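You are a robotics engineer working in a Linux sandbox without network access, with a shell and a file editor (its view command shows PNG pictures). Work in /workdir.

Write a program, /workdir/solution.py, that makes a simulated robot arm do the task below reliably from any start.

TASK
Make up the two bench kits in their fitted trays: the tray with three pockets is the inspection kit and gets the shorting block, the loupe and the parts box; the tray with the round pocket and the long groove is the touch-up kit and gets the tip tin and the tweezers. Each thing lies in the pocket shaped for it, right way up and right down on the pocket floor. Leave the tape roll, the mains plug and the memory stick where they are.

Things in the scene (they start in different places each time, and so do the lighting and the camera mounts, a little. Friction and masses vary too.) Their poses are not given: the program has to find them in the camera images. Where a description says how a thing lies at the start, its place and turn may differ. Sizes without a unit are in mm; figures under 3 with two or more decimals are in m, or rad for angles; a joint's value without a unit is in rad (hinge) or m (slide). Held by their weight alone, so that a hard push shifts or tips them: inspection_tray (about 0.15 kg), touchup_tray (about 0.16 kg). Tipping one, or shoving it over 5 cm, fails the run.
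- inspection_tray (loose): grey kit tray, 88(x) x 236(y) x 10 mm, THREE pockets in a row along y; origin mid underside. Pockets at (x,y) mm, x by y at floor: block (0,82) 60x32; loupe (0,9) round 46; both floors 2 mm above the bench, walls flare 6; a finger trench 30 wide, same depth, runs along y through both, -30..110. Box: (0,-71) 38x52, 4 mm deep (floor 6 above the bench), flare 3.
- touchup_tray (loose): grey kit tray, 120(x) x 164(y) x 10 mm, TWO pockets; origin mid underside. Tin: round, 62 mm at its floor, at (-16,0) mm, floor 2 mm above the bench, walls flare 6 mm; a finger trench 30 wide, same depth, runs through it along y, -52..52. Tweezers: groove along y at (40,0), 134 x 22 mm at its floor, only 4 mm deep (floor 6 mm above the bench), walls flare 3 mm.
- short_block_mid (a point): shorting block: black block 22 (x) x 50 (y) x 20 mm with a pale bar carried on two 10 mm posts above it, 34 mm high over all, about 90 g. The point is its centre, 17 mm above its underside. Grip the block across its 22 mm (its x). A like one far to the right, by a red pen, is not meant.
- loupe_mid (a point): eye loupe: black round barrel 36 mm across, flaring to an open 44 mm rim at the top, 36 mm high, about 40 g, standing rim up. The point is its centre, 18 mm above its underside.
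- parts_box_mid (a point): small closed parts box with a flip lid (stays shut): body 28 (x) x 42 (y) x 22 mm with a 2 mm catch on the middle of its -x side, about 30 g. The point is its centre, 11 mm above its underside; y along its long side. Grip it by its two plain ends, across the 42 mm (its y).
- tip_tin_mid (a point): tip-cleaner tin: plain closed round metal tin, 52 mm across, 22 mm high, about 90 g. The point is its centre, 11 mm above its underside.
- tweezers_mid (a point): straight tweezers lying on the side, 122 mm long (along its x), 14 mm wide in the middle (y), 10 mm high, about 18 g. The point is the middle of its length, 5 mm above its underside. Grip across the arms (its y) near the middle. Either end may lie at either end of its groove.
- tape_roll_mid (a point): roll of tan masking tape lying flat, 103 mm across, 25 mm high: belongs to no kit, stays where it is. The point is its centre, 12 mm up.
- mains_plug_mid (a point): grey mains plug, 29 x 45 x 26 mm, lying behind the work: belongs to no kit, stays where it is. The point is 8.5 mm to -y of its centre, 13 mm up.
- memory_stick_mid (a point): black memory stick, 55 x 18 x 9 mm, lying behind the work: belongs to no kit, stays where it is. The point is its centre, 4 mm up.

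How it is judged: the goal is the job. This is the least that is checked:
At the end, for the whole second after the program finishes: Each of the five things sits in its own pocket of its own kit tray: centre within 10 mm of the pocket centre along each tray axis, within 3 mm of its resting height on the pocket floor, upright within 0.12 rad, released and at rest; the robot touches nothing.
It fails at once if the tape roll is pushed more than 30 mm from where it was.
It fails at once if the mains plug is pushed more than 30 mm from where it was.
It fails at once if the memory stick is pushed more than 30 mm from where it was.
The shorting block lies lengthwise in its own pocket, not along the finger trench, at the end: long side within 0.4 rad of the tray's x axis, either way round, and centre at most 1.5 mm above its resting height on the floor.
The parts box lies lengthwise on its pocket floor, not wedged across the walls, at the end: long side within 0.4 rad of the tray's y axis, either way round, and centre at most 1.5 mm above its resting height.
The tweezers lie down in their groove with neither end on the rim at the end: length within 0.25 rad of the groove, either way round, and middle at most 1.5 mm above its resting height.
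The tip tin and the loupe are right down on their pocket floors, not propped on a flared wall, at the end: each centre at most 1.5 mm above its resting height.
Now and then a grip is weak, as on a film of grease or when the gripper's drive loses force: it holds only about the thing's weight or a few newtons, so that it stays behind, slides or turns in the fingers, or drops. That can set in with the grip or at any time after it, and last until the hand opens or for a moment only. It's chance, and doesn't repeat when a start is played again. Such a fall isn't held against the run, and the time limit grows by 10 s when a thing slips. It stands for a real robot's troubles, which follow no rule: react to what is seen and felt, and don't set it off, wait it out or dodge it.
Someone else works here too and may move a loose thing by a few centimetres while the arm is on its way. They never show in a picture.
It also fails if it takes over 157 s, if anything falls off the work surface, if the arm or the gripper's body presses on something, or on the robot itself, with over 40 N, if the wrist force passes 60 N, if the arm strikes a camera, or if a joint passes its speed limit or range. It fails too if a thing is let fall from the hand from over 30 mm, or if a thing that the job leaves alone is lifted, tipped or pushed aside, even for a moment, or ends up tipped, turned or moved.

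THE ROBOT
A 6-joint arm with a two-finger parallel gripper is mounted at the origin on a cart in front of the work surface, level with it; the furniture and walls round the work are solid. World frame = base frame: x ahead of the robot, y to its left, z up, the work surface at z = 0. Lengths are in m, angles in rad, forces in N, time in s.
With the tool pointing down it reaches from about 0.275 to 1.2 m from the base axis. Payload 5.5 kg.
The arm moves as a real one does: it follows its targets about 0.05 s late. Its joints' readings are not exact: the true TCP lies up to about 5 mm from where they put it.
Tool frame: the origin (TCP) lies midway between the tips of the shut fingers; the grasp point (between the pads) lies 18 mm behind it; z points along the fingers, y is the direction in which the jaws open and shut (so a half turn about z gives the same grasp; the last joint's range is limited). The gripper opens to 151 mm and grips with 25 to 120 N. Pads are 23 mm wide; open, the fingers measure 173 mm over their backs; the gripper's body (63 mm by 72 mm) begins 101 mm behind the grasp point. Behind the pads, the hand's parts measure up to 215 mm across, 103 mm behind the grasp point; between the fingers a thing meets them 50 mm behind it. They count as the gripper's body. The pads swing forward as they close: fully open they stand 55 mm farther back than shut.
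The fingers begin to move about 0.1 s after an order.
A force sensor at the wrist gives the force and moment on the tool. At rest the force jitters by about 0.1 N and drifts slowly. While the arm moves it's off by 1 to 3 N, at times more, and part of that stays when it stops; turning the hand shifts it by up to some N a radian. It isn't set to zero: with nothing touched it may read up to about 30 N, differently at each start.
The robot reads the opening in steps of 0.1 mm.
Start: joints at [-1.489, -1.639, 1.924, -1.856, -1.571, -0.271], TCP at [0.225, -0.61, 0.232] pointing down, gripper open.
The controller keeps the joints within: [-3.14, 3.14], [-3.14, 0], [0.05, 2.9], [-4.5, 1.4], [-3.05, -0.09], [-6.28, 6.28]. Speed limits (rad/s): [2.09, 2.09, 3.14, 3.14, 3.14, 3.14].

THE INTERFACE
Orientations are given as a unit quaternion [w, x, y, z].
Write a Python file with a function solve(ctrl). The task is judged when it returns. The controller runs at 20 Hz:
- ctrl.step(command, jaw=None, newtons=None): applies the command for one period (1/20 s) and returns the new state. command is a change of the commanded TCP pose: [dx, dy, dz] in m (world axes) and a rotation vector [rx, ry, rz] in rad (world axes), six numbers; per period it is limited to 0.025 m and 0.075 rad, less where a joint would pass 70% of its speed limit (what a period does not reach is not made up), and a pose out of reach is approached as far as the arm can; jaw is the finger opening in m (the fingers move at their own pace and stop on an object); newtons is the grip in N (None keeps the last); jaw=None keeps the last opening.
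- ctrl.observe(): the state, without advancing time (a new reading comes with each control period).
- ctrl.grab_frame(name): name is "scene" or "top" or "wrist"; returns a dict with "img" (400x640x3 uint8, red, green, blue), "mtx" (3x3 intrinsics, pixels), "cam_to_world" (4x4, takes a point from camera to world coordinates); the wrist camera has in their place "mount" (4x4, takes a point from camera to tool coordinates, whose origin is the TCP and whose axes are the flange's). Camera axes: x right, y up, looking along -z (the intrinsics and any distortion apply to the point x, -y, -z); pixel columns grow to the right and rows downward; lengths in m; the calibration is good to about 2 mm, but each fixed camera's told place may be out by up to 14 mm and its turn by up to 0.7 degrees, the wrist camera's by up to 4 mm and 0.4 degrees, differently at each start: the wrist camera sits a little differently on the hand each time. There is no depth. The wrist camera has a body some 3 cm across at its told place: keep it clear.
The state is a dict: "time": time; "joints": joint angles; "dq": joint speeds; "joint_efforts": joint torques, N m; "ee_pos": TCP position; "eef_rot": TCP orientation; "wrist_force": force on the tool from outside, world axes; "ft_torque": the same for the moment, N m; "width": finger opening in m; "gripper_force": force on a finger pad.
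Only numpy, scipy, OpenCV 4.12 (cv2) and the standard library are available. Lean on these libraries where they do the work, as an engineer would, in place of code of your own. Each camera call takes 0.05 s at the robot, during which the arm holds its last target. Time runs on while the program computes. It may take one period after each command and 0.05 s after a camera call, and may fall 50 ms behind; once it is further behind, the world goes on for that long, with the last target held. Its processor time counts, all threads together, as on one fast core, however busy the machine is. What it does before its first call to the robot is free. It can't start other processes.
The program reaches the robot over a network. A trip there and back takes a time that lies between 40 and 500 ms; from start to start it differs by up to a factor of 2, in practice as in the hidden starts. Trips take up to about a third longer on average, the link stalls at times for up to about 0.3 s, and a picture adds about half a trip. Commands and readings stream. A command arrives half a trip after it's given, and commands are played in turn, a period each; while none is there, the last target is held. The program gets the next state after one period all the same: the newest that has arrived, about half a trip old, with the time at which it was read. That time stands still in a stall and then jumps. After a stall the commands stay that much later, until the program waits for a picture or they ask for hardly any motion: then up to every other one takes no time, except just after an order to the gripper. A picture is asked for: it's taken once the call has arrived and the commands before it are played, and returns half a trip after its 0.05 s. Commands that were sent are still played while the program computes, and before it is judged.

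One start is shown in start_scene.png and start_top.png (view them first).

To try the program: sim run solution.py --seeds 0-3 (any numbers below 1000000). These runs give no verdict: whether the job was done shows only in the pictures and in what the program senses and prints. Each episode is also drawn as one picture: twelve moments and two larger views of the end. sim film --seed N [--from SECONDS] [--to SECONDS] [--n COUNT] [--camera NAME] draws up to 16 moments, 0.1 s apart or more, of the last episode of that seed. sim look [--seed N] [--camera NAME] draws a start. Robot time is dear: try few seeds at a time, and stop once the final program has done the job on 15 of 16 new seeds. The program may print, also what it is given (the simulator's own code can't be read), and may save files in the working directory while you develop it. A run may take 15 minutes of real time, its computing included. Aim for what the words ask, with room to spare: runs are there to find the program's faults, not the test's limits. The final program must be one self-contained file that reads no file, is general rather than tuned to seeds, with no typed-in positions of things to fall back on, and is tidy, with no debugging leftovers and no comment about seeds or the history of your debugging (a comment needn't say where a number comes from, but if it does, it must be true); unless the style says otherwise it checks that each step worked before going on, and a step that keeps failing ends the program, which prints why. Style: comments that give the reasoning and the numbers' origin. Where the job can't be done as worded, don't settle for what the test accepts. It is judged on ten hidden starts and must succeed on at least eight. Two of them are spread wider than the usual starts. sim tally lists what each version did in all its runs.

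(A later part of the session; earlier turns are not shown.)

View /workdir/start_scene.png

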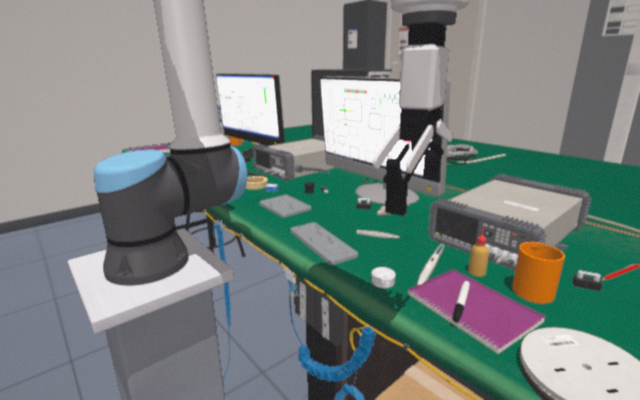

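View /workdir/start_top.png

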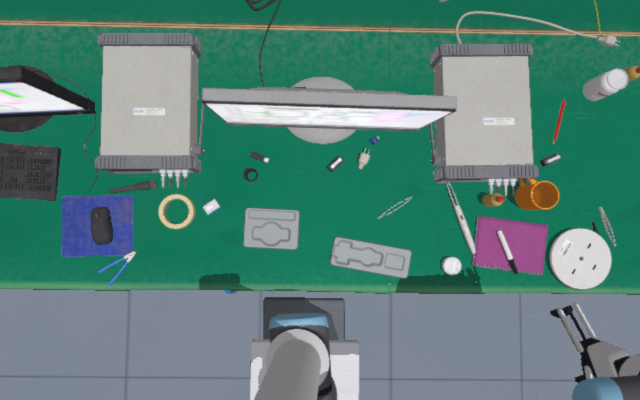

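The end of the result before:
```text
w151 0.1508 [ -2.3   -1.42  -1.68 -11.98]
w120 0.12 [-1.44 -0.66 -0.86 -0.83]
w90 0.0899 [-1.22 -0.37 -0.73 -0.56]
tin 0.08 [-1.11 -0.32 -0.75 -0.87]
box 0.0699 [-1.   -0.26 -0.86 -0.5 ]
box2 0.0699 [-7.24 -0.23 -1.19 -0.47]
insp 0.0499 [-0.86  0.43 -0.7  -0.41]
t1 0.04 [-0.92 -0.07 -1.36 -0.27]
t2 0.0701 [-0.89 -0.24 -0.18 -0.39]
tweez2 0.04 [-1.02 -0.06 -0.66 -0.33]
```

```bash
cd /workdir; mkdir -p tops; for i in 1 2 3 4 5 6; do cp pics/look_$i.png tops/s$((i-1)).png; done; for s in $(seq 6 41); do f=$(sim look --seed $s --camera top | awk '{print $2}'); cp $f tops/s$s.png; done; python3 -c "
import cv2,numpy as np
ims=[cv2.putText(cv2.resize(cv2.imread(f'tops/s{i}.png')[105:305,130:520],None,fx=1.25,fy=1.25,interpolation=cv2.INTER_CUBIC),str(i),(5,20),0,.7,(0,0,255),2) for i in range(6,42)]
cv2.imwrite('m.png',np.vstack([np.hstack(ims[i:i+4]) for i in range(0,20,4)]));cv2.imwrite('m2.png',np.vstack([np.hstack(ims[i:i+4]) for i in range(20,36,4)]))"
```

View /workdir/m.png

View /workdir/m2.png

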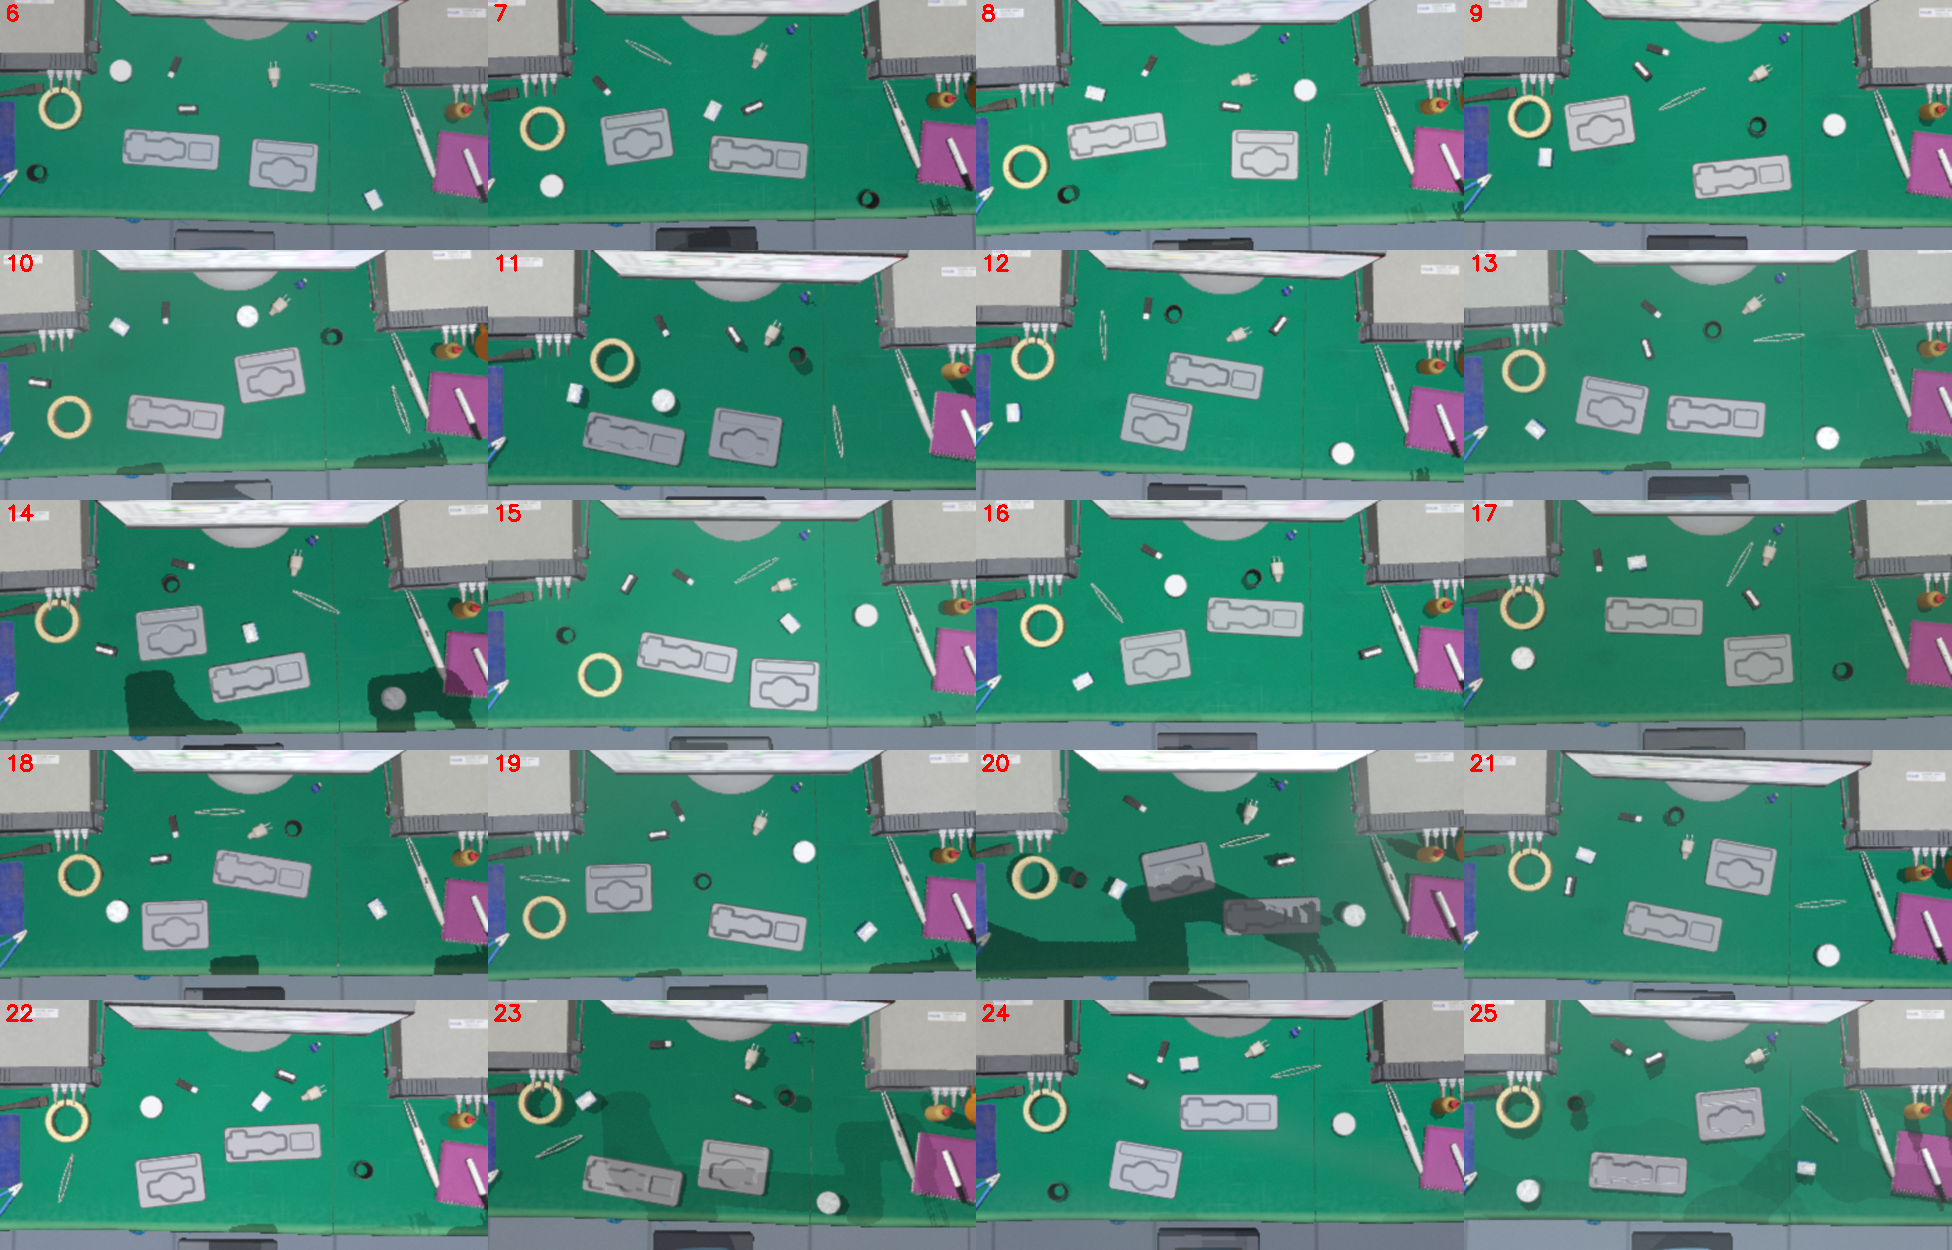

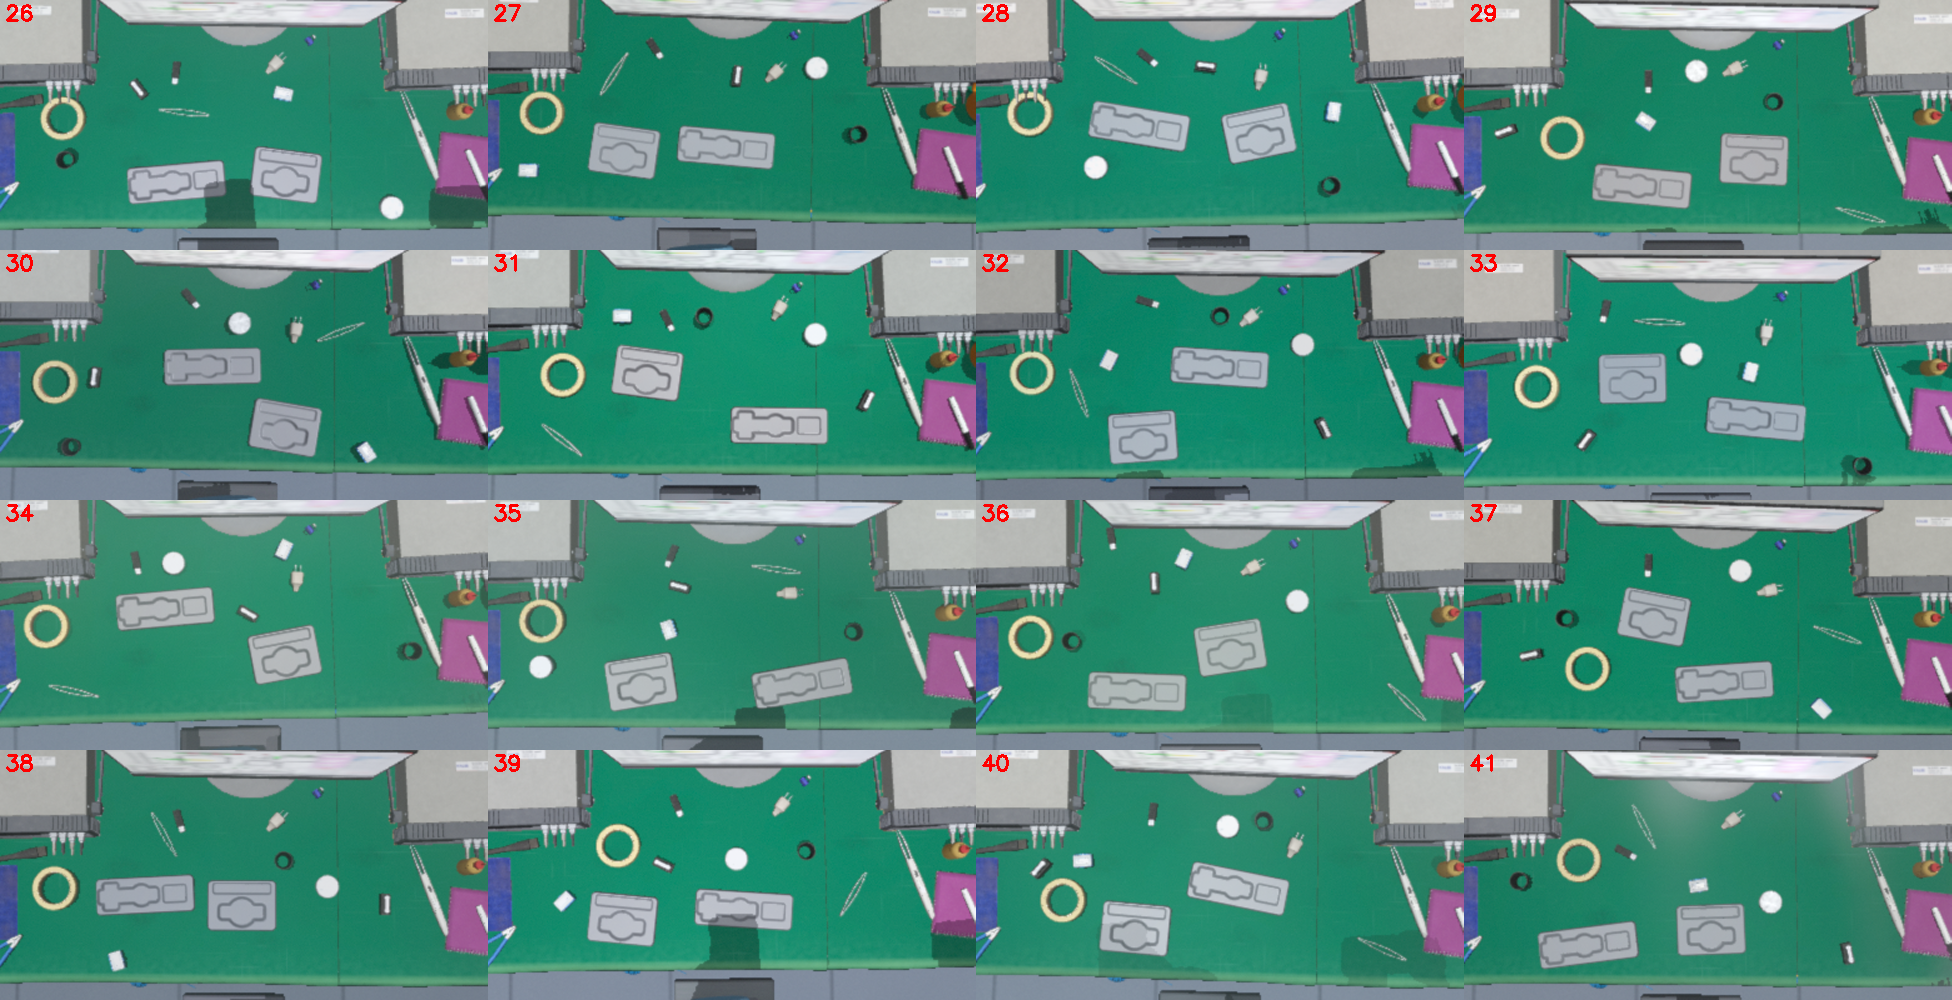

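```bash
cd /workdir; cat > vis.py <<'E'
"""Make up the two bench kits: five things, each into its own tray pocket.

The top camera says roughly where everything is.  Every grip and every set-down is then aimed
with the wrist camera from a few centimetres away, which cancels the arm's 5 mm position error
and notices things that were moved meanwhile.  The pocket floor is found by touch.  Each step is
checked; a thing that slips, drops or sits badly is looked for and picked up again.

Units are m, rad, N and s.  A pose is [x, y, z, yaw], z being the height of the underside.
"""
from dataclasses import dataclass, field
from typing import Callable

import cv2
import numpy as np
from scipy.optimize import least_squares
from scipy.spatial.transform import Rotation

cv2.setNumThreads(1)  # processor time of all threads counts, so more threads gain nothing
MM = 1e-3


class GiveUp(Exception):
    """A step keeps failing; the message says which."""


# ------------------------------------------------------------------------------------ geometry

def wrap(angle, period=2 * np.pi):
    return (angle + period / 2) % period - period / 2


def placed(points, pose):
    """Points (..., 3) of a body, in the world."""
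    c, s = np.cos(pose[3]), np.sin(pose[3])
    return points @ np.array([[c, s, 0], [-s, c, 0], [0, 0, 1]]) + pose[:3]


def relative(pose, frame):
    """`pose` as seen from the pose `frame`."""
    return np.r_[placed(pose[:3] - frame[:3], np.r_[0, 0, 0, -frame[3]]), pose[3] - frame[3]]


def ring(size_x, size_y, corner, z):
    """Level rounded rectangle from sizes in mm; a circle if the corner radius is half the size."""
    steps = np.linspace(0, np.pi / 2, 7 if corner > 10 else 3)
    return MM * np.array([
        (sx * (size_x / 2 - corner) + corner * np.cos(a),
         sy * (size_y / 2 - corner) + corner * np.sin(a), z)
        for k, (sx, sy) in enumerate([(1, 1), (-1, 1), (-1, -1), (1, -1)])
        for a in steps + k * np.pi / 2])


def lens(profile, heights):
    """Shape symmetric in x and y, from (x, half width) pairs in mm."""
    return MM * np.array([(sx * x, sy * y, z) for x, y in profile for z in heights
                          for sx in (1, -1) for sy in (1, -1)], float)


# ------------------------------------------------------------------------------------- figures
# A figure is a one-channel picture in which a body is brighter than what lies round it.  All
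# are ratios or logarithms of colours, so they change little with exposure or in a shadow.

def greenness(rgb):
    """About 0.5 on the mat, 0.25 in a glare on it, and 0 on anything grey, black or blue."""
    return (rgb[..., 1] - 0.35 * rgb[..., 0] - 0.65 * rgb[..., 2]) / (rgb[..., 1] + 10)


def off_mat(rgb):
    return -3 * np.maximum(greenness(rgb), 0)


def pale(rgb):
    """The mat and the box's blue body have hardly any red; the offset hides shadows on them."""
    return np.log(np.maximum(rgb[..., 0], 20) + 20)


def dark(rgb):
    """Green is counted threefold, so that the mat in shadow still differs from black."""
    return -np.log(rgb[..., 1] + 2 * np.maximum(rgb[..., 1] - rgb[..., 0], 0) + 10)


# -------------------------------------------------------------------------------------- bodies

@dataclass(eq=False)
class Body:
    name: str
    parts: list            # (vertices of a convex part, +1 if bright in the figure else -1)
    figure: Callable
    mix: tuple             # weights on linear red, green, blue that locate its edge finely
    height: float
    round: bool = False

    def __post_init__(self):
        self.radius = np.linalg.norm(self.parts[0][0][:, :2], axis=1).max()


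@dataclass(eq=False)
class Tray(Body):
    walls: np.ndarray = None   # points on pocket walls: they tell one end from the other


@dataclass(eq=False)
class Thing(Body):
    tray: Tray = None
    pocket: tuple = ()     # pose on the pocket floor, in the tray's frame
    play: tuple = ()       # room each way in the pocket, along the tray's x and y
    span: float = 0.0      # size between the pads
    grip_yaw: float = 0.0  # hand's yaw less the thing's: 0 grips across its y
    tips: float = 0.0      # height of the fingertips above its underside when gripped


def tray_body(name, size_x, size_y, walls):
    # In the pictures the corners have about 8 mm radius, and the outline lies 0.7 mm inside the
    # stated size at the foot and 1.2 mm inside it at the top.
    hull = np.vstack([ring(size_x - 1.4, size_y - 1.4, 8, 0), ring(size_x - 2.4, size_y - 2.4, 8, 10)])
    return Tray(name, [(hull, 1)], off_mat, (0.4, -1, 0.6), 10 * MM, walls=np.vstack(walls))


def line(a, b):
    return MM * np.linspace((*a, 6), (*b, 6), 8)


# Walls half way up their flare, from the stated pocket sizes: the block's pocket and the narrow
# stretch of the trench; the tin's pocket and trench on the side away from the groove.
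INSPECTION = tray_body("inspection tray", 88, 236,
                       [line((s * x, a), (s * x, b)) for s in (1, -1)
                        for x, a, b in [(33, 70, 94), (18, 34, 58)]])
TOUCHUP = tray_body("touch-up tray", 120, 164,
                    [line((-50, -8), (-50, 8))]
                    + [line((-34, 34 * s), (-34, 50 * s)) for s in (1, -1)]
                    + [line((-28, 55 * s), (-4, 55 * s)) for s in (1, -1)])
TRAYS = [TOUCHUP, INSPECTION]

# Sizes and pockets are the task's; the tweezers' taper and the block's bar are read off
# pictures.  The fingertips stay above the pocket rims (4 or 8 mm deep) and below the tops.
RED, NOT_GREEN = (1, 0, 0), (0, -1, 0)
TWEEZERS = Thing("tweezers",
                 [(lens([(0, 7), (12, 6.8), (32, 5.2), (61, 1.8)], (0, 10)), 1),
                  (lens([(0, 4.5), (12, 4.3), (32, 2.7)], (10,)), -1)],
                 pale, RED, 10 * MM, tray=TOUCHUP, pocket=(40 * MM, 0, 6 * MM, np.pi / 2),
                 play=(4 * MM, 6 * MM), span=14 * MM, tips=4.5 * MM)
TIN = Thing("tip tin", [(ring(52, 52, 26, 22), 1)], pale, RED, 22 * MM, round=True,
            tray=TOUCHUP, pocket=(-16 * MM, 0, 2 * MM, 0),
            play=(5 * MM, 5 * MM), span=52 * MM, tips=7 * MM)
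BLOCK = Thing("shorting block",
              [(np.vstack([ring(22, 50, 1, 0), ring(22, 50, 1, 20)]), 1), (ring(9, 39, 4.5, 34), -1)],
              dark, NOT_GREEN, 34 * MM, tray=INSPECTION, pocket=(0, 82 * MM, 2 * MM, np.pi / 2),
              play=(5 * MM, 5 * MM), span=22 * MM, grip_yaw=np.pi / 2, tips=7 * MM)
BOX = Thing("parts box", [(ring(28, 42, 0.5, 22), 1)], pale, RED, 22 * MM,
            tray=INSPECTION, pocket=(0, -71 * MM, 6 * MM, 0),
            play=(5 * MM, 5 * MM), span=42 * MM, tips=8 * MM)
LOUPE = Thing("loupe", [(np.vstack([ring(36, 36, 18, 0), ring(44, 44, 22, 36)]), 1)],
              dark, NOT_GREEN, 36 * MM, round=True, tray=INSPECTION, pocket=(0, 9 * MM, 2 * MM, 0),
              play=(5 * MM, 5 * MM), span=44 * MM, tips=12 * MM)
THINGS = [TWEEZERS, TIN, BOX, BLOCK, LOUPE]


# ------------------------------------------------------------------------------------ the hand

def swing(width):
    """How far the pads stand back from their shut position: they ride on 80 mm links.

    This gives the stated 55 mm when fully open, and is within 0.1 mm of the heights at which
    the fingers touched the bench when open 40 and 70 mm.
    """
    return 80 * MM - np.sqrt((80 * MM) ** 2 - (width / 2 + 0.5 * MM) ** 2)


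def hand_parts(width):
    """Convex pieces, in the tool frame, that cover the hand in the wrist picture."""
    y, z = width / 2 / MM, -swing(width) / MM

    def slab(half_x, y0, y1, z0):
        return [(sx * half_x, yy, z0) for sx in (1, -1) for yy in (y0, y1)]

    side = [slab(12, y, y + 12, z) + slab(13, y, y + 22, z - 42),
            slab(17, y + 4, y + 28, z - 40) + slab(19, 6, 30, -128),
            slab(25, y + 16, y + 42, z - 46) + slab(27, 11, 42, -132)]
    pieces = [np.array(piece) * (1, s, 1) for piece in side for s in (1, -1)]
    pieces.append(np.array(slab(20, -36, 36, -112) + slab(36, -40, 40, -175)))
    return [MM * piece for piece in pieces]


# -------------------------------------------------------------------------------------- vision

@dataclass
class Fit:
    pose: np.ndarray
    score: float   # mean agreement of the picture's edges with the outline, -1..1
    seen: float    # share of the outline that is in view


def sample(image, uv):
    return cv2.remap(image, np.atleast_3d(uv).astype(np.float32), None, cv2.INTER_LINEAR,
                     borderMode=cv2.BORDER_REPLICATE)


def edge_field(figure):
    """Gradient direction, shortened where the slope is under about 0.04 a pixel (noise)."""
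    g = cv2.merge([cv2.Sobel(figure, cv2.CV_32F, *d, scale=1 / 8) for d in ((1, 0), (0, 1))])
    return g / np.sqrt(g[..., 0] ** 2 + g[..., 1] ** 2 + 0.04 ** 2)[..., None]


class View:
    """One picture with its camera; finds bodies in it by their outlines."""

    def __init__(self, frame, camera):
        self.rgb = frame["img"].astype(np.float32)
        self.mtx, self.camera = frame["mtx"], camera
        self.free = np.zeros(self.rgb.shape[:2], np.uint8)  # 1 where nothing hides the bench
        self.free[6:-6, 6:-6] = 1
        self.figures = {}

    def project(self, points, camera=None):
        camera = self.camera if camera is None else camera
        q = (points - camera[:3, 3]) @ camera[:3, :3]
        return q[..., :2] * (1, -1) / -q[..., 2:] * self.mtx.diagonal()[:2] + self.mtx[:2, 2]

    def hide(self, points):
        """Mark the convex hull of world points, and 3 px of blur round it, as hidden."""
        hull = cv2.convexHull(self.project(points).round().astype(np.int32))
        cv2.fillConvexPoly(self.free, hull, 0)
        cv2.polylines(self.free, [hull], True, 0, 5)

    def figure(self, body):
        if body.figure not in self.figures:
            figure = body.figure(self.rgb)
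            self.figures[body.figure] = figure, edge_field(figure)
        return self.figures[body.figure]

    def outline(self, body, pose):
        """Points about 2.5 px apart on the body's outline (in its own frame), and the direction
        in the picture in which the figure should get brighter at each."""
        points, rising, cover = [], [], None
        for vertices, sign in reversed(body.parts):  # a later part lies on top of an earlier one
            uv = self.project(placed(vertices, pose))
            corners = cv2.convexHull(uv.astype(np.float32), returnPoints=False)[:, 0]
            following = np.roll(corners, -1)
            sides = uv[following] - uv[corners]
            lengths = np.linalg.norm(sides, axis=1) + 1e-9
            ends = np.cumsum(lengths)
            along = np.linspace(0, ends[-1], max(int(ends[-1] / 2.5), 24), endpoint=False) + 0.2
            k = np.searchsorted(ends, along)
            share = ((ends[k] - along) / lengths[k])[:, None]
            p = share * vertices[corners[k]] + (1 - share) * vertices[following[k]]
            n = sign * sides[k, ::-1] * (-1, 1) / lengths[k, None]
            if cover is not None:
                keep = [cv2.pointPolygonTest(cover, tuple(q), False) < 0
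                        for q in self.project(placed(p, pose))]
                p, n = p[keep], n[keep]
            cover = uv[corners].astype(np.float32)
            points.append(p)
            rising.append(n)
        return np.vstack(points), np.vstack(rising)

    def visible_outline(self, body, pose):
        points, rising = self.outline(body, pose)
        uv = self.project(placed(points, pose))
        shown = sample(self.free, uv[None])[0] > 0
        return points[shown], rising[shown], uv[shown], shown.mean()

    def rate(self, body, pose):
        _, rising, uv, seen = self.visible_outline(body, pose)
        if len(uv) < 12:
            return Fit(pose, 0.0, seen)
        return Fit(pose, (sample(self.figure(body)[1], uv[None])[0] * rising).sum(1).mean(), seen)

    def edge_offsets(self, figure, mix, uv, rising, reach):
        """Distance in pixels along `rising` from each point to the nearest strong edge, and
        whether there is one."""
        steps = np.arange(-reach - 3, reach + 3.1, 0.5)
        at = uv[:, None] + steps[:, None] * rising[:, None]
        profile = sample(figure, at)
        rise = (profile[:, 8:-4] - profile[:, 4:-8])
        best = (np.tanh(rise / 0.5) * (1 - 0.5 * (steps[6:-6] / reach) ** 2)).argmax(1)
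        # The blur acts on linear light (gamma about 2.2), so there the centroid of the slope
        # lies on the edge, whatever the brightness on either side.
        rows = np.arange(len(uv))[:, None]
        light = (sample(self.rgb, at[rows, best[:, None] + np.arange(13)]) / 255) ** 2.2 @ mix
        slope = np.maximum(np.diff(light, axis=1), 0) + 1e-9
        fine = slope @ np.arange(-2.75, 3, 0.5) / slope.sum(1)
        return steps[best + 6] + fine, rise[rows[:, 0], best] > 0.06

    def refine(self, body, start, reaches=(4, 2), z_doubt=0.0):
        """Pull the outline on to the edges near it.  The height is held unless it is in doubt."""
        pose = np.array(start, float)
        # A weak pull to the start holds whatever the visible edges leave open.
        doubt = np.array([10 * MM, 10 * MM, max(z_doubt, 1e-6), 1e-6 if body.round else 0.3])
        for reach in reaches:
            points, rising, uv, _ = self.visible_outline(body, pose)
            if len(uv) < 12:
                break
            offset, found = self.edge_offsets(self.figure(body)[0], body.mix, uv, rising, reach)
            edges = (uv + offset[:, None] * rising)[found]
            points, rising = points[found], rising[found]

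            def misfit(x):
                miss = ((self.project(placed(points, start + x * doubt)) - edges) * rising).sum(1)
                return np.r_[miss, x]

            x = least_squares(misfit, (pose - start) / doubt, loss="soft_l1", f_scale=0.5,
                              ftol=1e-3, max_nfev=8).x
            pose = start + x * doubt
        return self.rate(body, pose)

    def candidates(self, body, centre, reach):
        """Coarse matches (score, pose) within `reach` of `centre`, at any yaw.

        The picture is redrawn on the plane of the body's top, where its outline has the same
        size everywhere, and its edge directions are correlated with the outline's.
        """
        eye, top = self.camera[:3, 3], centre[2] + body.height
        cell = 1.3 * (eye[2] - top) / self.mtx[0, 0]
        pad = int((body.radius + 0.5 * body.height) / cell) + 2
        half = int(reach / cell) + pad
        axis = np.arange(-half, half + 1) * cell
        uv = self.project(np.dstack([*np.meshgrid(centre[0] + axis, centre[1] + axis),
                                     np.full((len(axis),) * 2, top)]))
        edges = edge_field(cv2.GaussianBlur(sample(self.figure(body)[0], uv), (0, 0), 0.7))
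        edges *= sample(self.free, uv)[..., None]
        # A camera that looks straight down from the same place sees that plane undistorted.
        plan = View.__new__(View)
        plan.camera, plan.mtx = np.diag([1.0, -1, 1, 1]), np.eye(3)
        plan.camera[:3, 3] = eye
        plan.mtx[:2] = np.c_[np.eye(2) * (eye[2] - top) / cell, pad + (eye[:2] - centre[:2]) / cell]
        # Half a yaw step may move the body's ends by 1.3 cells, which the blur bridges.
        turns = 1 if body.round else int(np.pi * body.radius / (2.6 * cell)) + 4
        best, best_yaw = -1, 0
        for yaw in np.arange(turns) * np.pi / turns:
            pose = np.r_[centre[:3], yaw]
            points, rising = plan.outline(body, pose)
            col, row = plan.project(placed(points, pose)).round().astype(int).clip(0, 2 * pad).T
            template = np.zeros((2 * pad + 1, 2 * pad + 1, 2), np.float32)
            np.add.at(template, (row, col), rising / len(rising))
            score = cv2.matchTemplate(edges, template, cv2.TM_CCORR)
            best_yaw = np.where(score > best, yaw, best_yaw)
            best = np.maximum(score, best)
        peaks = np.argwhere((best == cv2.dilate(best, np.ones((7, 7)))) & (best > 0.2))
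        return [(best[r, c], np.r_[centre[0] + axis[c + pad], centre[1] + axis[r + pad], centre[2],
                                   best_yaw[r, c]]) for r, c in peaks]

    def search(self, body, centres, reach, tries=3):
        """Refined matches round the given poses, the best first."""
        coarse = [c for centre in centres for c in self.candidates(body, centre, reach)]
        starts = []
        for _, pose in sorted(coarse, key=lambda c: -c[0]):
            if len(starts) < tries and all(np.linalg.norm((pose - p)[:2]) > 6 * MM for p in starts):
                starts.append(pose)
        fits = [self.refine(body, pose, (3, 2)) for pose in starts]
        return sorted(fits, key=lambda f: -f.score * min(1, f.seen / 0.7))
E
cat > tv.py <<'E'
import pickle,time,sys
from vis import *
np.set_printoptions(precision=4,suppress=True,linewidth=160)
def tool(s):
    T=np.eye(4);T[:3,:3]=Rotation.from_quat(s['eef_rot'],scalar_first=True).as_matrix();T[:3,3]=s['ee_pos'];return T
def draw(im,v,b,pose,k,col=(0,0,255)):
    p,n,uv,_=v.visible_outline(b,pose)
    for q in uv: cv2.circle(im,tuple(((q+.5)*k-.5).round().astype(int)),1,col,-1)
if __name__=='__main__':
  D={t:(f,s) for t,f,s in pickle.load(open('d/p1.pkl','rb'))}
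  pos={TWEEZERS:(.447,-.385),TIN:(.435,.40),BOX:(.578,-.165),BLOCK:(.67,.17),LOUPE:(.645,0),TOUCHUP:(.47,-.01),INSPECTION:(.55,.23)}
  ims=[]
  for t,bs in [('tweez',[TWEEZERS,BOX]),('tweez2',[TWEEZERS]),('box',[BOX,LOUPE,TOUCHUP]),('box2',[BOX,TOUCHUP]),('loupe',[LOUPE,BLOCK,BOX]),('block',[BLOCK,LOUPE,INSPECTION]),('tin',[TIN]),('touch',[TOUCHUP,BLOCK]),('w90',[TOUCHUP,TWEEZERS])]:
    f,s=D[t];T=tool(s);v=View(f,T@f['mount'])
    for P in hand_parts(s['width']): v.hide(P@T[:3,:3].T+T[:3,3])
    im=f['img'][...,::-1].copy();im[v.free==0]=im[v.free==0]*.7+(60,0,60);im=cv2.resize(im,None,fx=2,fy=2)
    for b in bs:
        t0=time.process_time();F=v.search(b,[np.r_[pos[b],-.003,0]],.06);dt=time.process_time()-t0
        print(t,b.name,'%.3f'%dt,F[0].pose,[(round(float(x.score),2),round(float(x.seen),2)) for x in F], v.refine(b,F[0].pose,(2,2),.01).pose[2].round(4));draw(im,v,b,F[0].pose,2)
    ims.append(im[:,320:960+60])
  cv2.imwrite('m.png',np.vstack([np.hstack(ims[i:i+3]) for i in (0,3,6)]))
E
python3 tv.py
```

View /workdir/m.png

```text
tweez tweezers 1.452 [ 0.4503 -0.3838 -0.003   2.7288] [(0.93, 1.0), (0.45, 0.92), (0.39, 1.0)] 0.0014
tweez parts box 0.492 [ 0.5718 -0.1607 -0.003   0.756 ] [(0.98, 1.0), (0.58, 1.0), (0.5, 1.0)] -0.0013
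tweez2 tweezers 1.735 [ 0.452  -0.3842 -0.003   2.733 ] [(0.95, 0.96), (0.38, 1.0), (0.29, 1.0)] 0.0006
box parts box 0.465 [ 0.5744 -0.1607 -0.003   0.7524] [(0.97, 1.0), (0.41, 1.0), (0.39, 1.0)] -0.0022
box loupe 0.043 [ 0.6349  0.0001 -0.003  -0.    ] [(0.73, 1.0), (0.29, 0.84), (0.21, 1.0)] -0.0189
box touch-up tray 2.535 [ 0.4692 -0.0142 -0.003   0.1043] [(0.99, 0.56), (0.7, 0.49), (0.67, 0.47)] -0.0058
box2 parts box 0.584 [ 0.5741 -0.1595 -0.003   0.762 ] [(0.98, 1.0), (0.51, 0.74), (0.4, 1.0)] -0.0039
box2 touch-up tray 3.176 [ 0.4692 -0.0128 -0.003   0.1053] [(0.99, 0.88), (0.48, 0.89), (0.46, 0.89)] -0.006
loupe loupe 0.044 [ 0.6382  0.0011 -0.003   0.    ] [(0.92, 1.0), (0.3, 1.0), (0.21, 1.0)] -0.0154
loupe shorting block 0.552 [ 0.6603  0.169  -0.003   0.7168] [(0.58, 1.0), (0.29, 1.0), (0.25, 1.0)] -0.0002
loupe parts box 0.442 [ 0.5765 -0.162  -0.003   0.7491] [(0.98, 1.0), (0.15, 1.0), (0.15, 1.0)] -0.0021
block shorting block 0.597 [ 0.6628  0.1712 -0.003   0.7134] [(0.9, 1.0), (0.39, 1.0), (0.31, 0.95)] -0.0041
block loupe 0.041 [ 0.6389 -0.0003 -0.003  -0.    ] [(0.88, 1.0), (0.19, 1.0), (0.19, 1.0)] -0.0139
block inspection tray 3.949 [ 0.5505  0.2261 -0.003   2.9592] [(0.96, 0.79), (0.64, 0.82), (0.52, 0.88)] -0.0059
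tin tip tin 0.076 [ 0.4246  0.3973 -0.003  -0.    ] [(0.96, 1.0), (0.17, 1.0), (0.16, 1.0)] 0.0003
touch touch-up tray 2.851 [ 0.4709 -0.0124 -0.003   0.104 ] [(0.99, 1.0), (0.46, 1.0), (0.43, 1.0)] -0.0052
touch shorting block 0.660 [ 0.66   0.171 -0.003  0.723] [(0.54, 1.0), (0.32, 1.0), (0.26, 1.0)] -0.0019
w90 touch-up tray 2.838 [ 0.468  -0.0133 -0.003   0.1046] [(0.97, 0.83), (0.66, 0.84), (0.44, 1.0)] -0.0058
w90 tweezers 1.443 [ 0.4497 -0.3824 -0.003   2.7347] [(0.93, 1.0), (0.28, 1.0), (0.27, 1.0)] -0.0225
```

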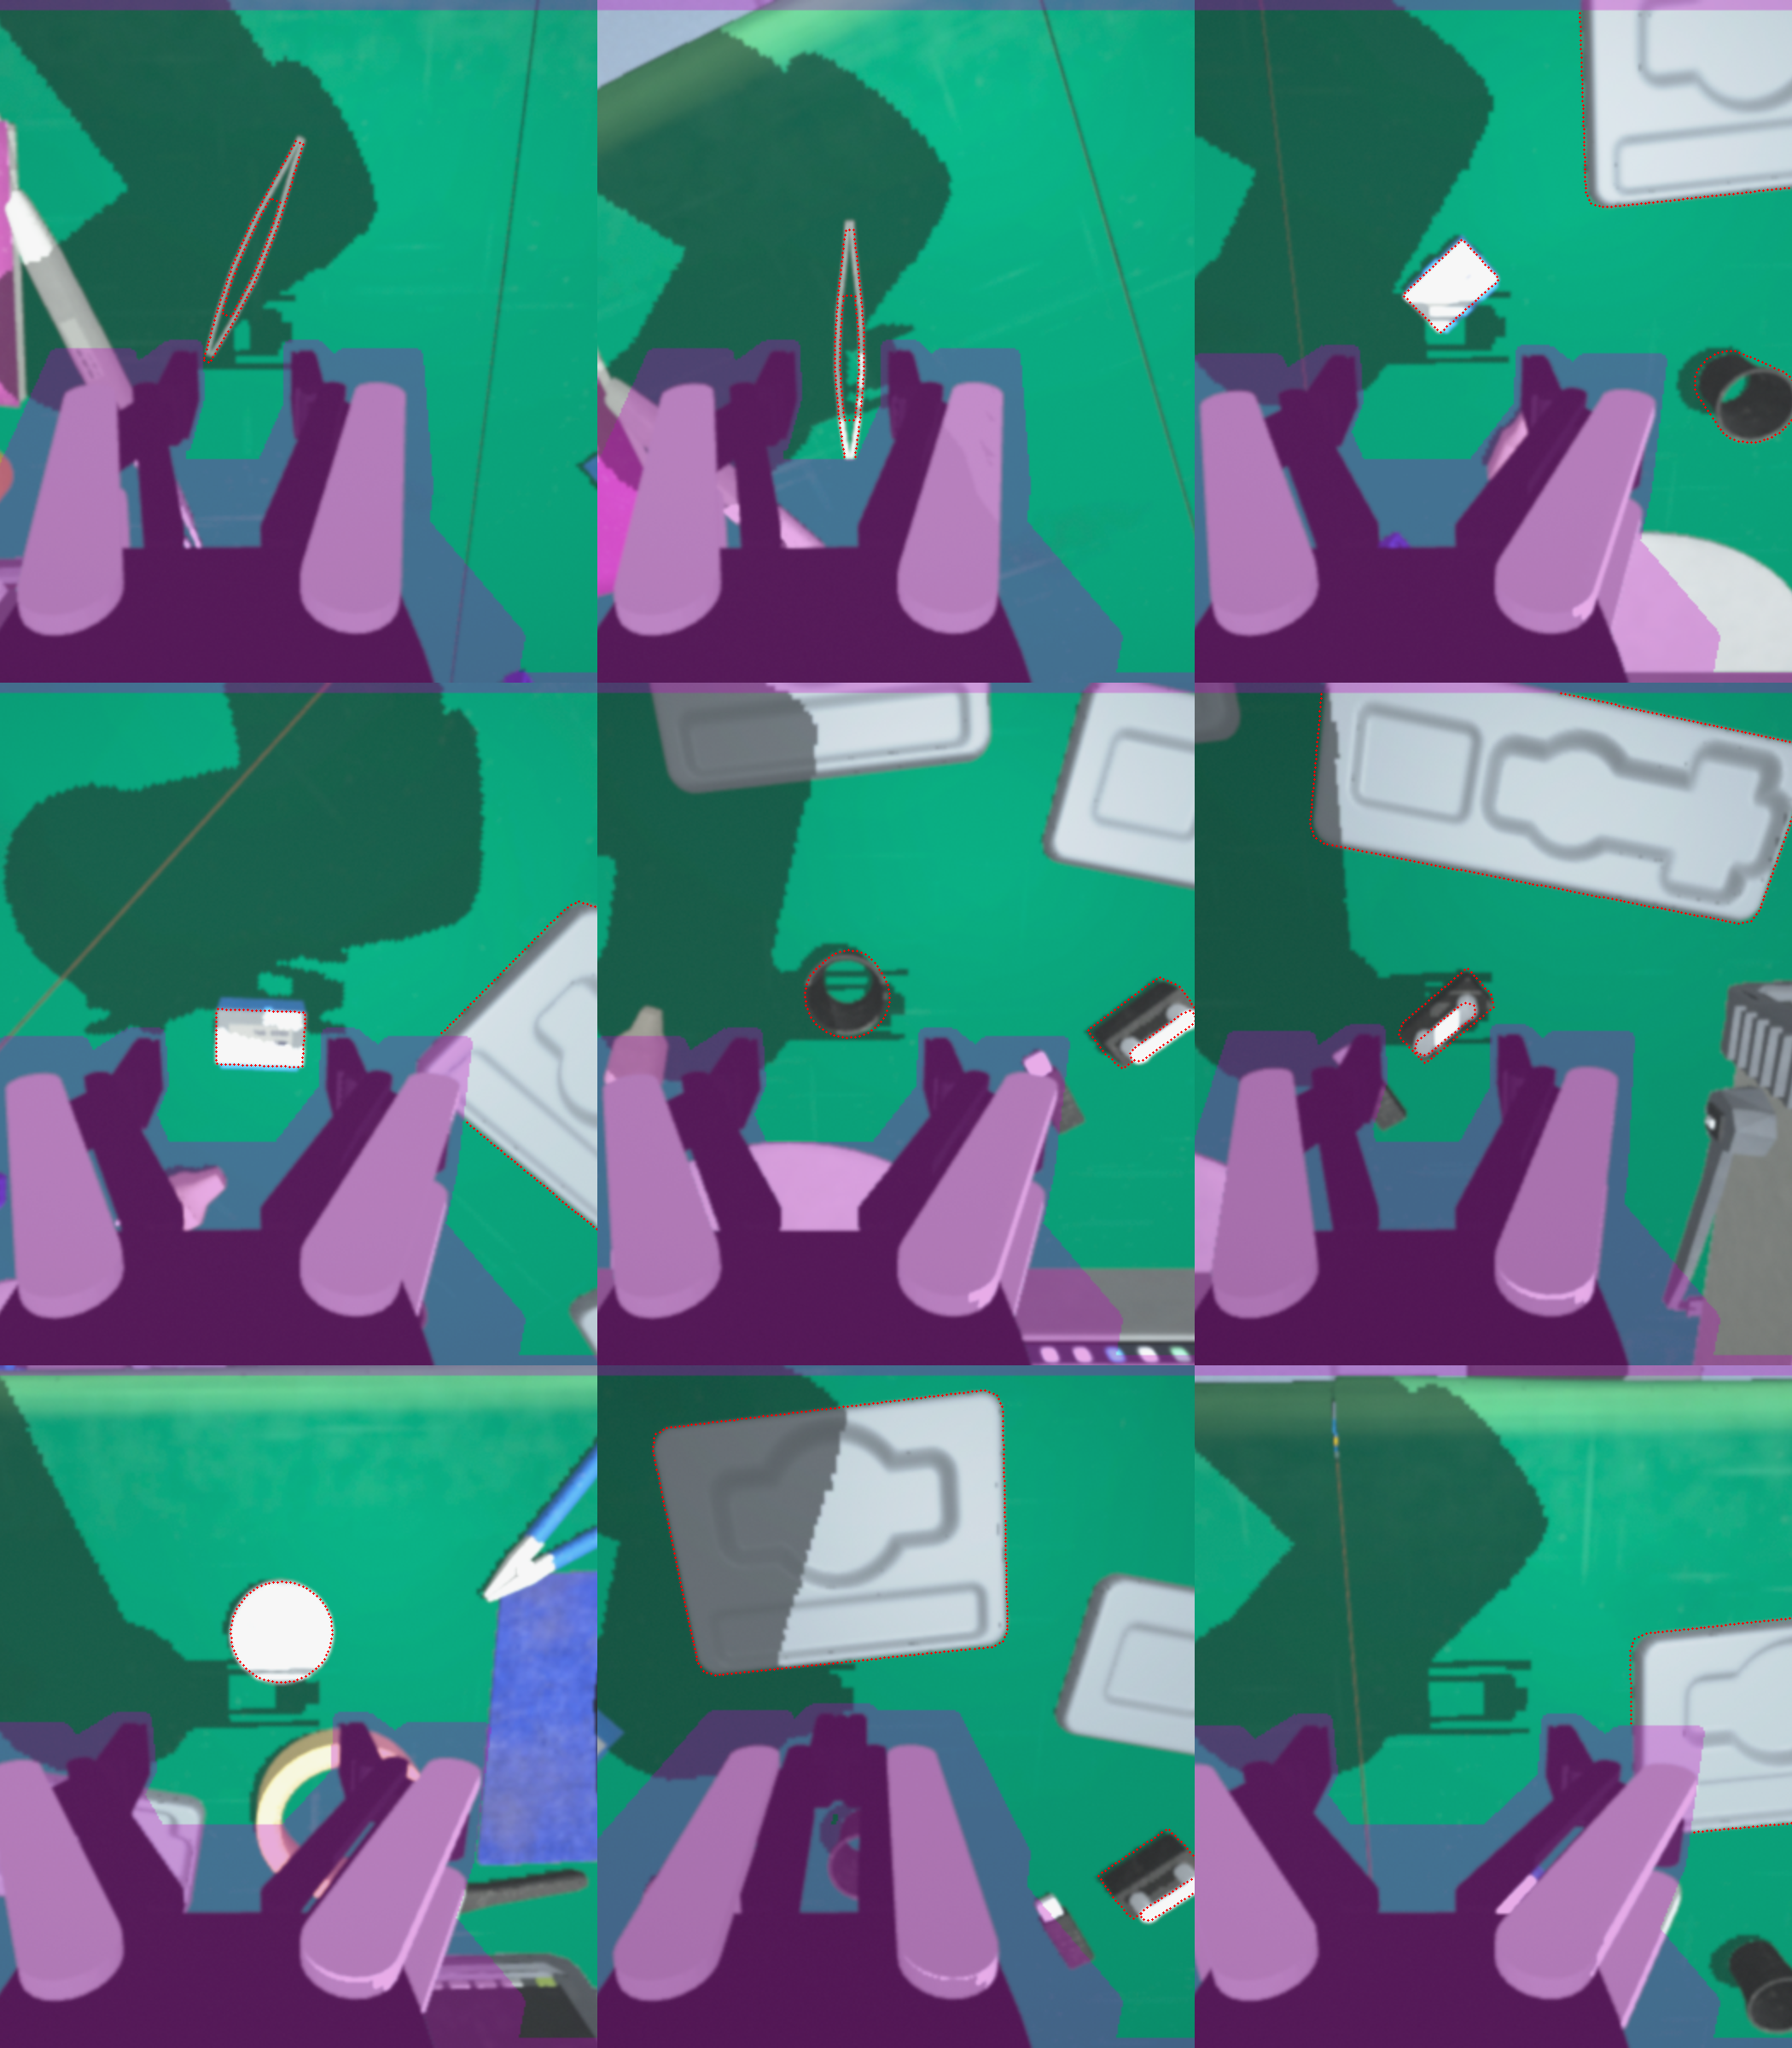

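```bash
cd /workdir; cat > t2.py <<'E'
from tv import *
D={t:(f,s) for t,f,s in pickle.load(open('d/p1.pkl','rb'))}
def rect(t,pose,z,hx,hy,k=10):
    f,s=D[t];v=View(f,tool(s)@f['mount'])
    X,Y=np.meshgrid(np.arange(-hx,hx,1/k)*MM,np.arange(-hy,hy,1/k)*MM)
    im=cv2.remap(f['img'],v.project(placed(np.dstack([X,Y,X*0+z*MM]),np.array(pose))).astype('f'),None,cv2.INTER_CUBIC)[...,::-1].copy()
    for x in range(-hx,hx,5): cv2.line(im,((x+hx)*k,0),((x+hx)*k,8 if x%10 else 2000),(0,0,255),1)
    for x in range(-hy,hy,5): cv2.line(im,(0,(x+hy)*k),(8 if x%10 else 2000,(x+hy)*k),(0,0,255),1)
    return im
a=rect('tweez',[.4503,-.3838,-.005,2.729],10,90,15);b=rect('tweez2',[.4503,-.3838,-.005,2.729],10,90,15)
c=np.hstack([rect(t,[.639,0,-.006,0],36,30,30) for t in('loupe','box','block')])
d=np.hstack([rect('loupe',[.639,0,-.006,0],0,30,30),rect('block',[.6628,.1712,-.006,.715],34,30,30),rect('loupe',[.6628,.1712,-.006,.715],34,30,30)])
cv2.imwrite('m.png',np.vstack([a,b,c,d]))
E
python3 t2.py
```

View /workdir/m.png

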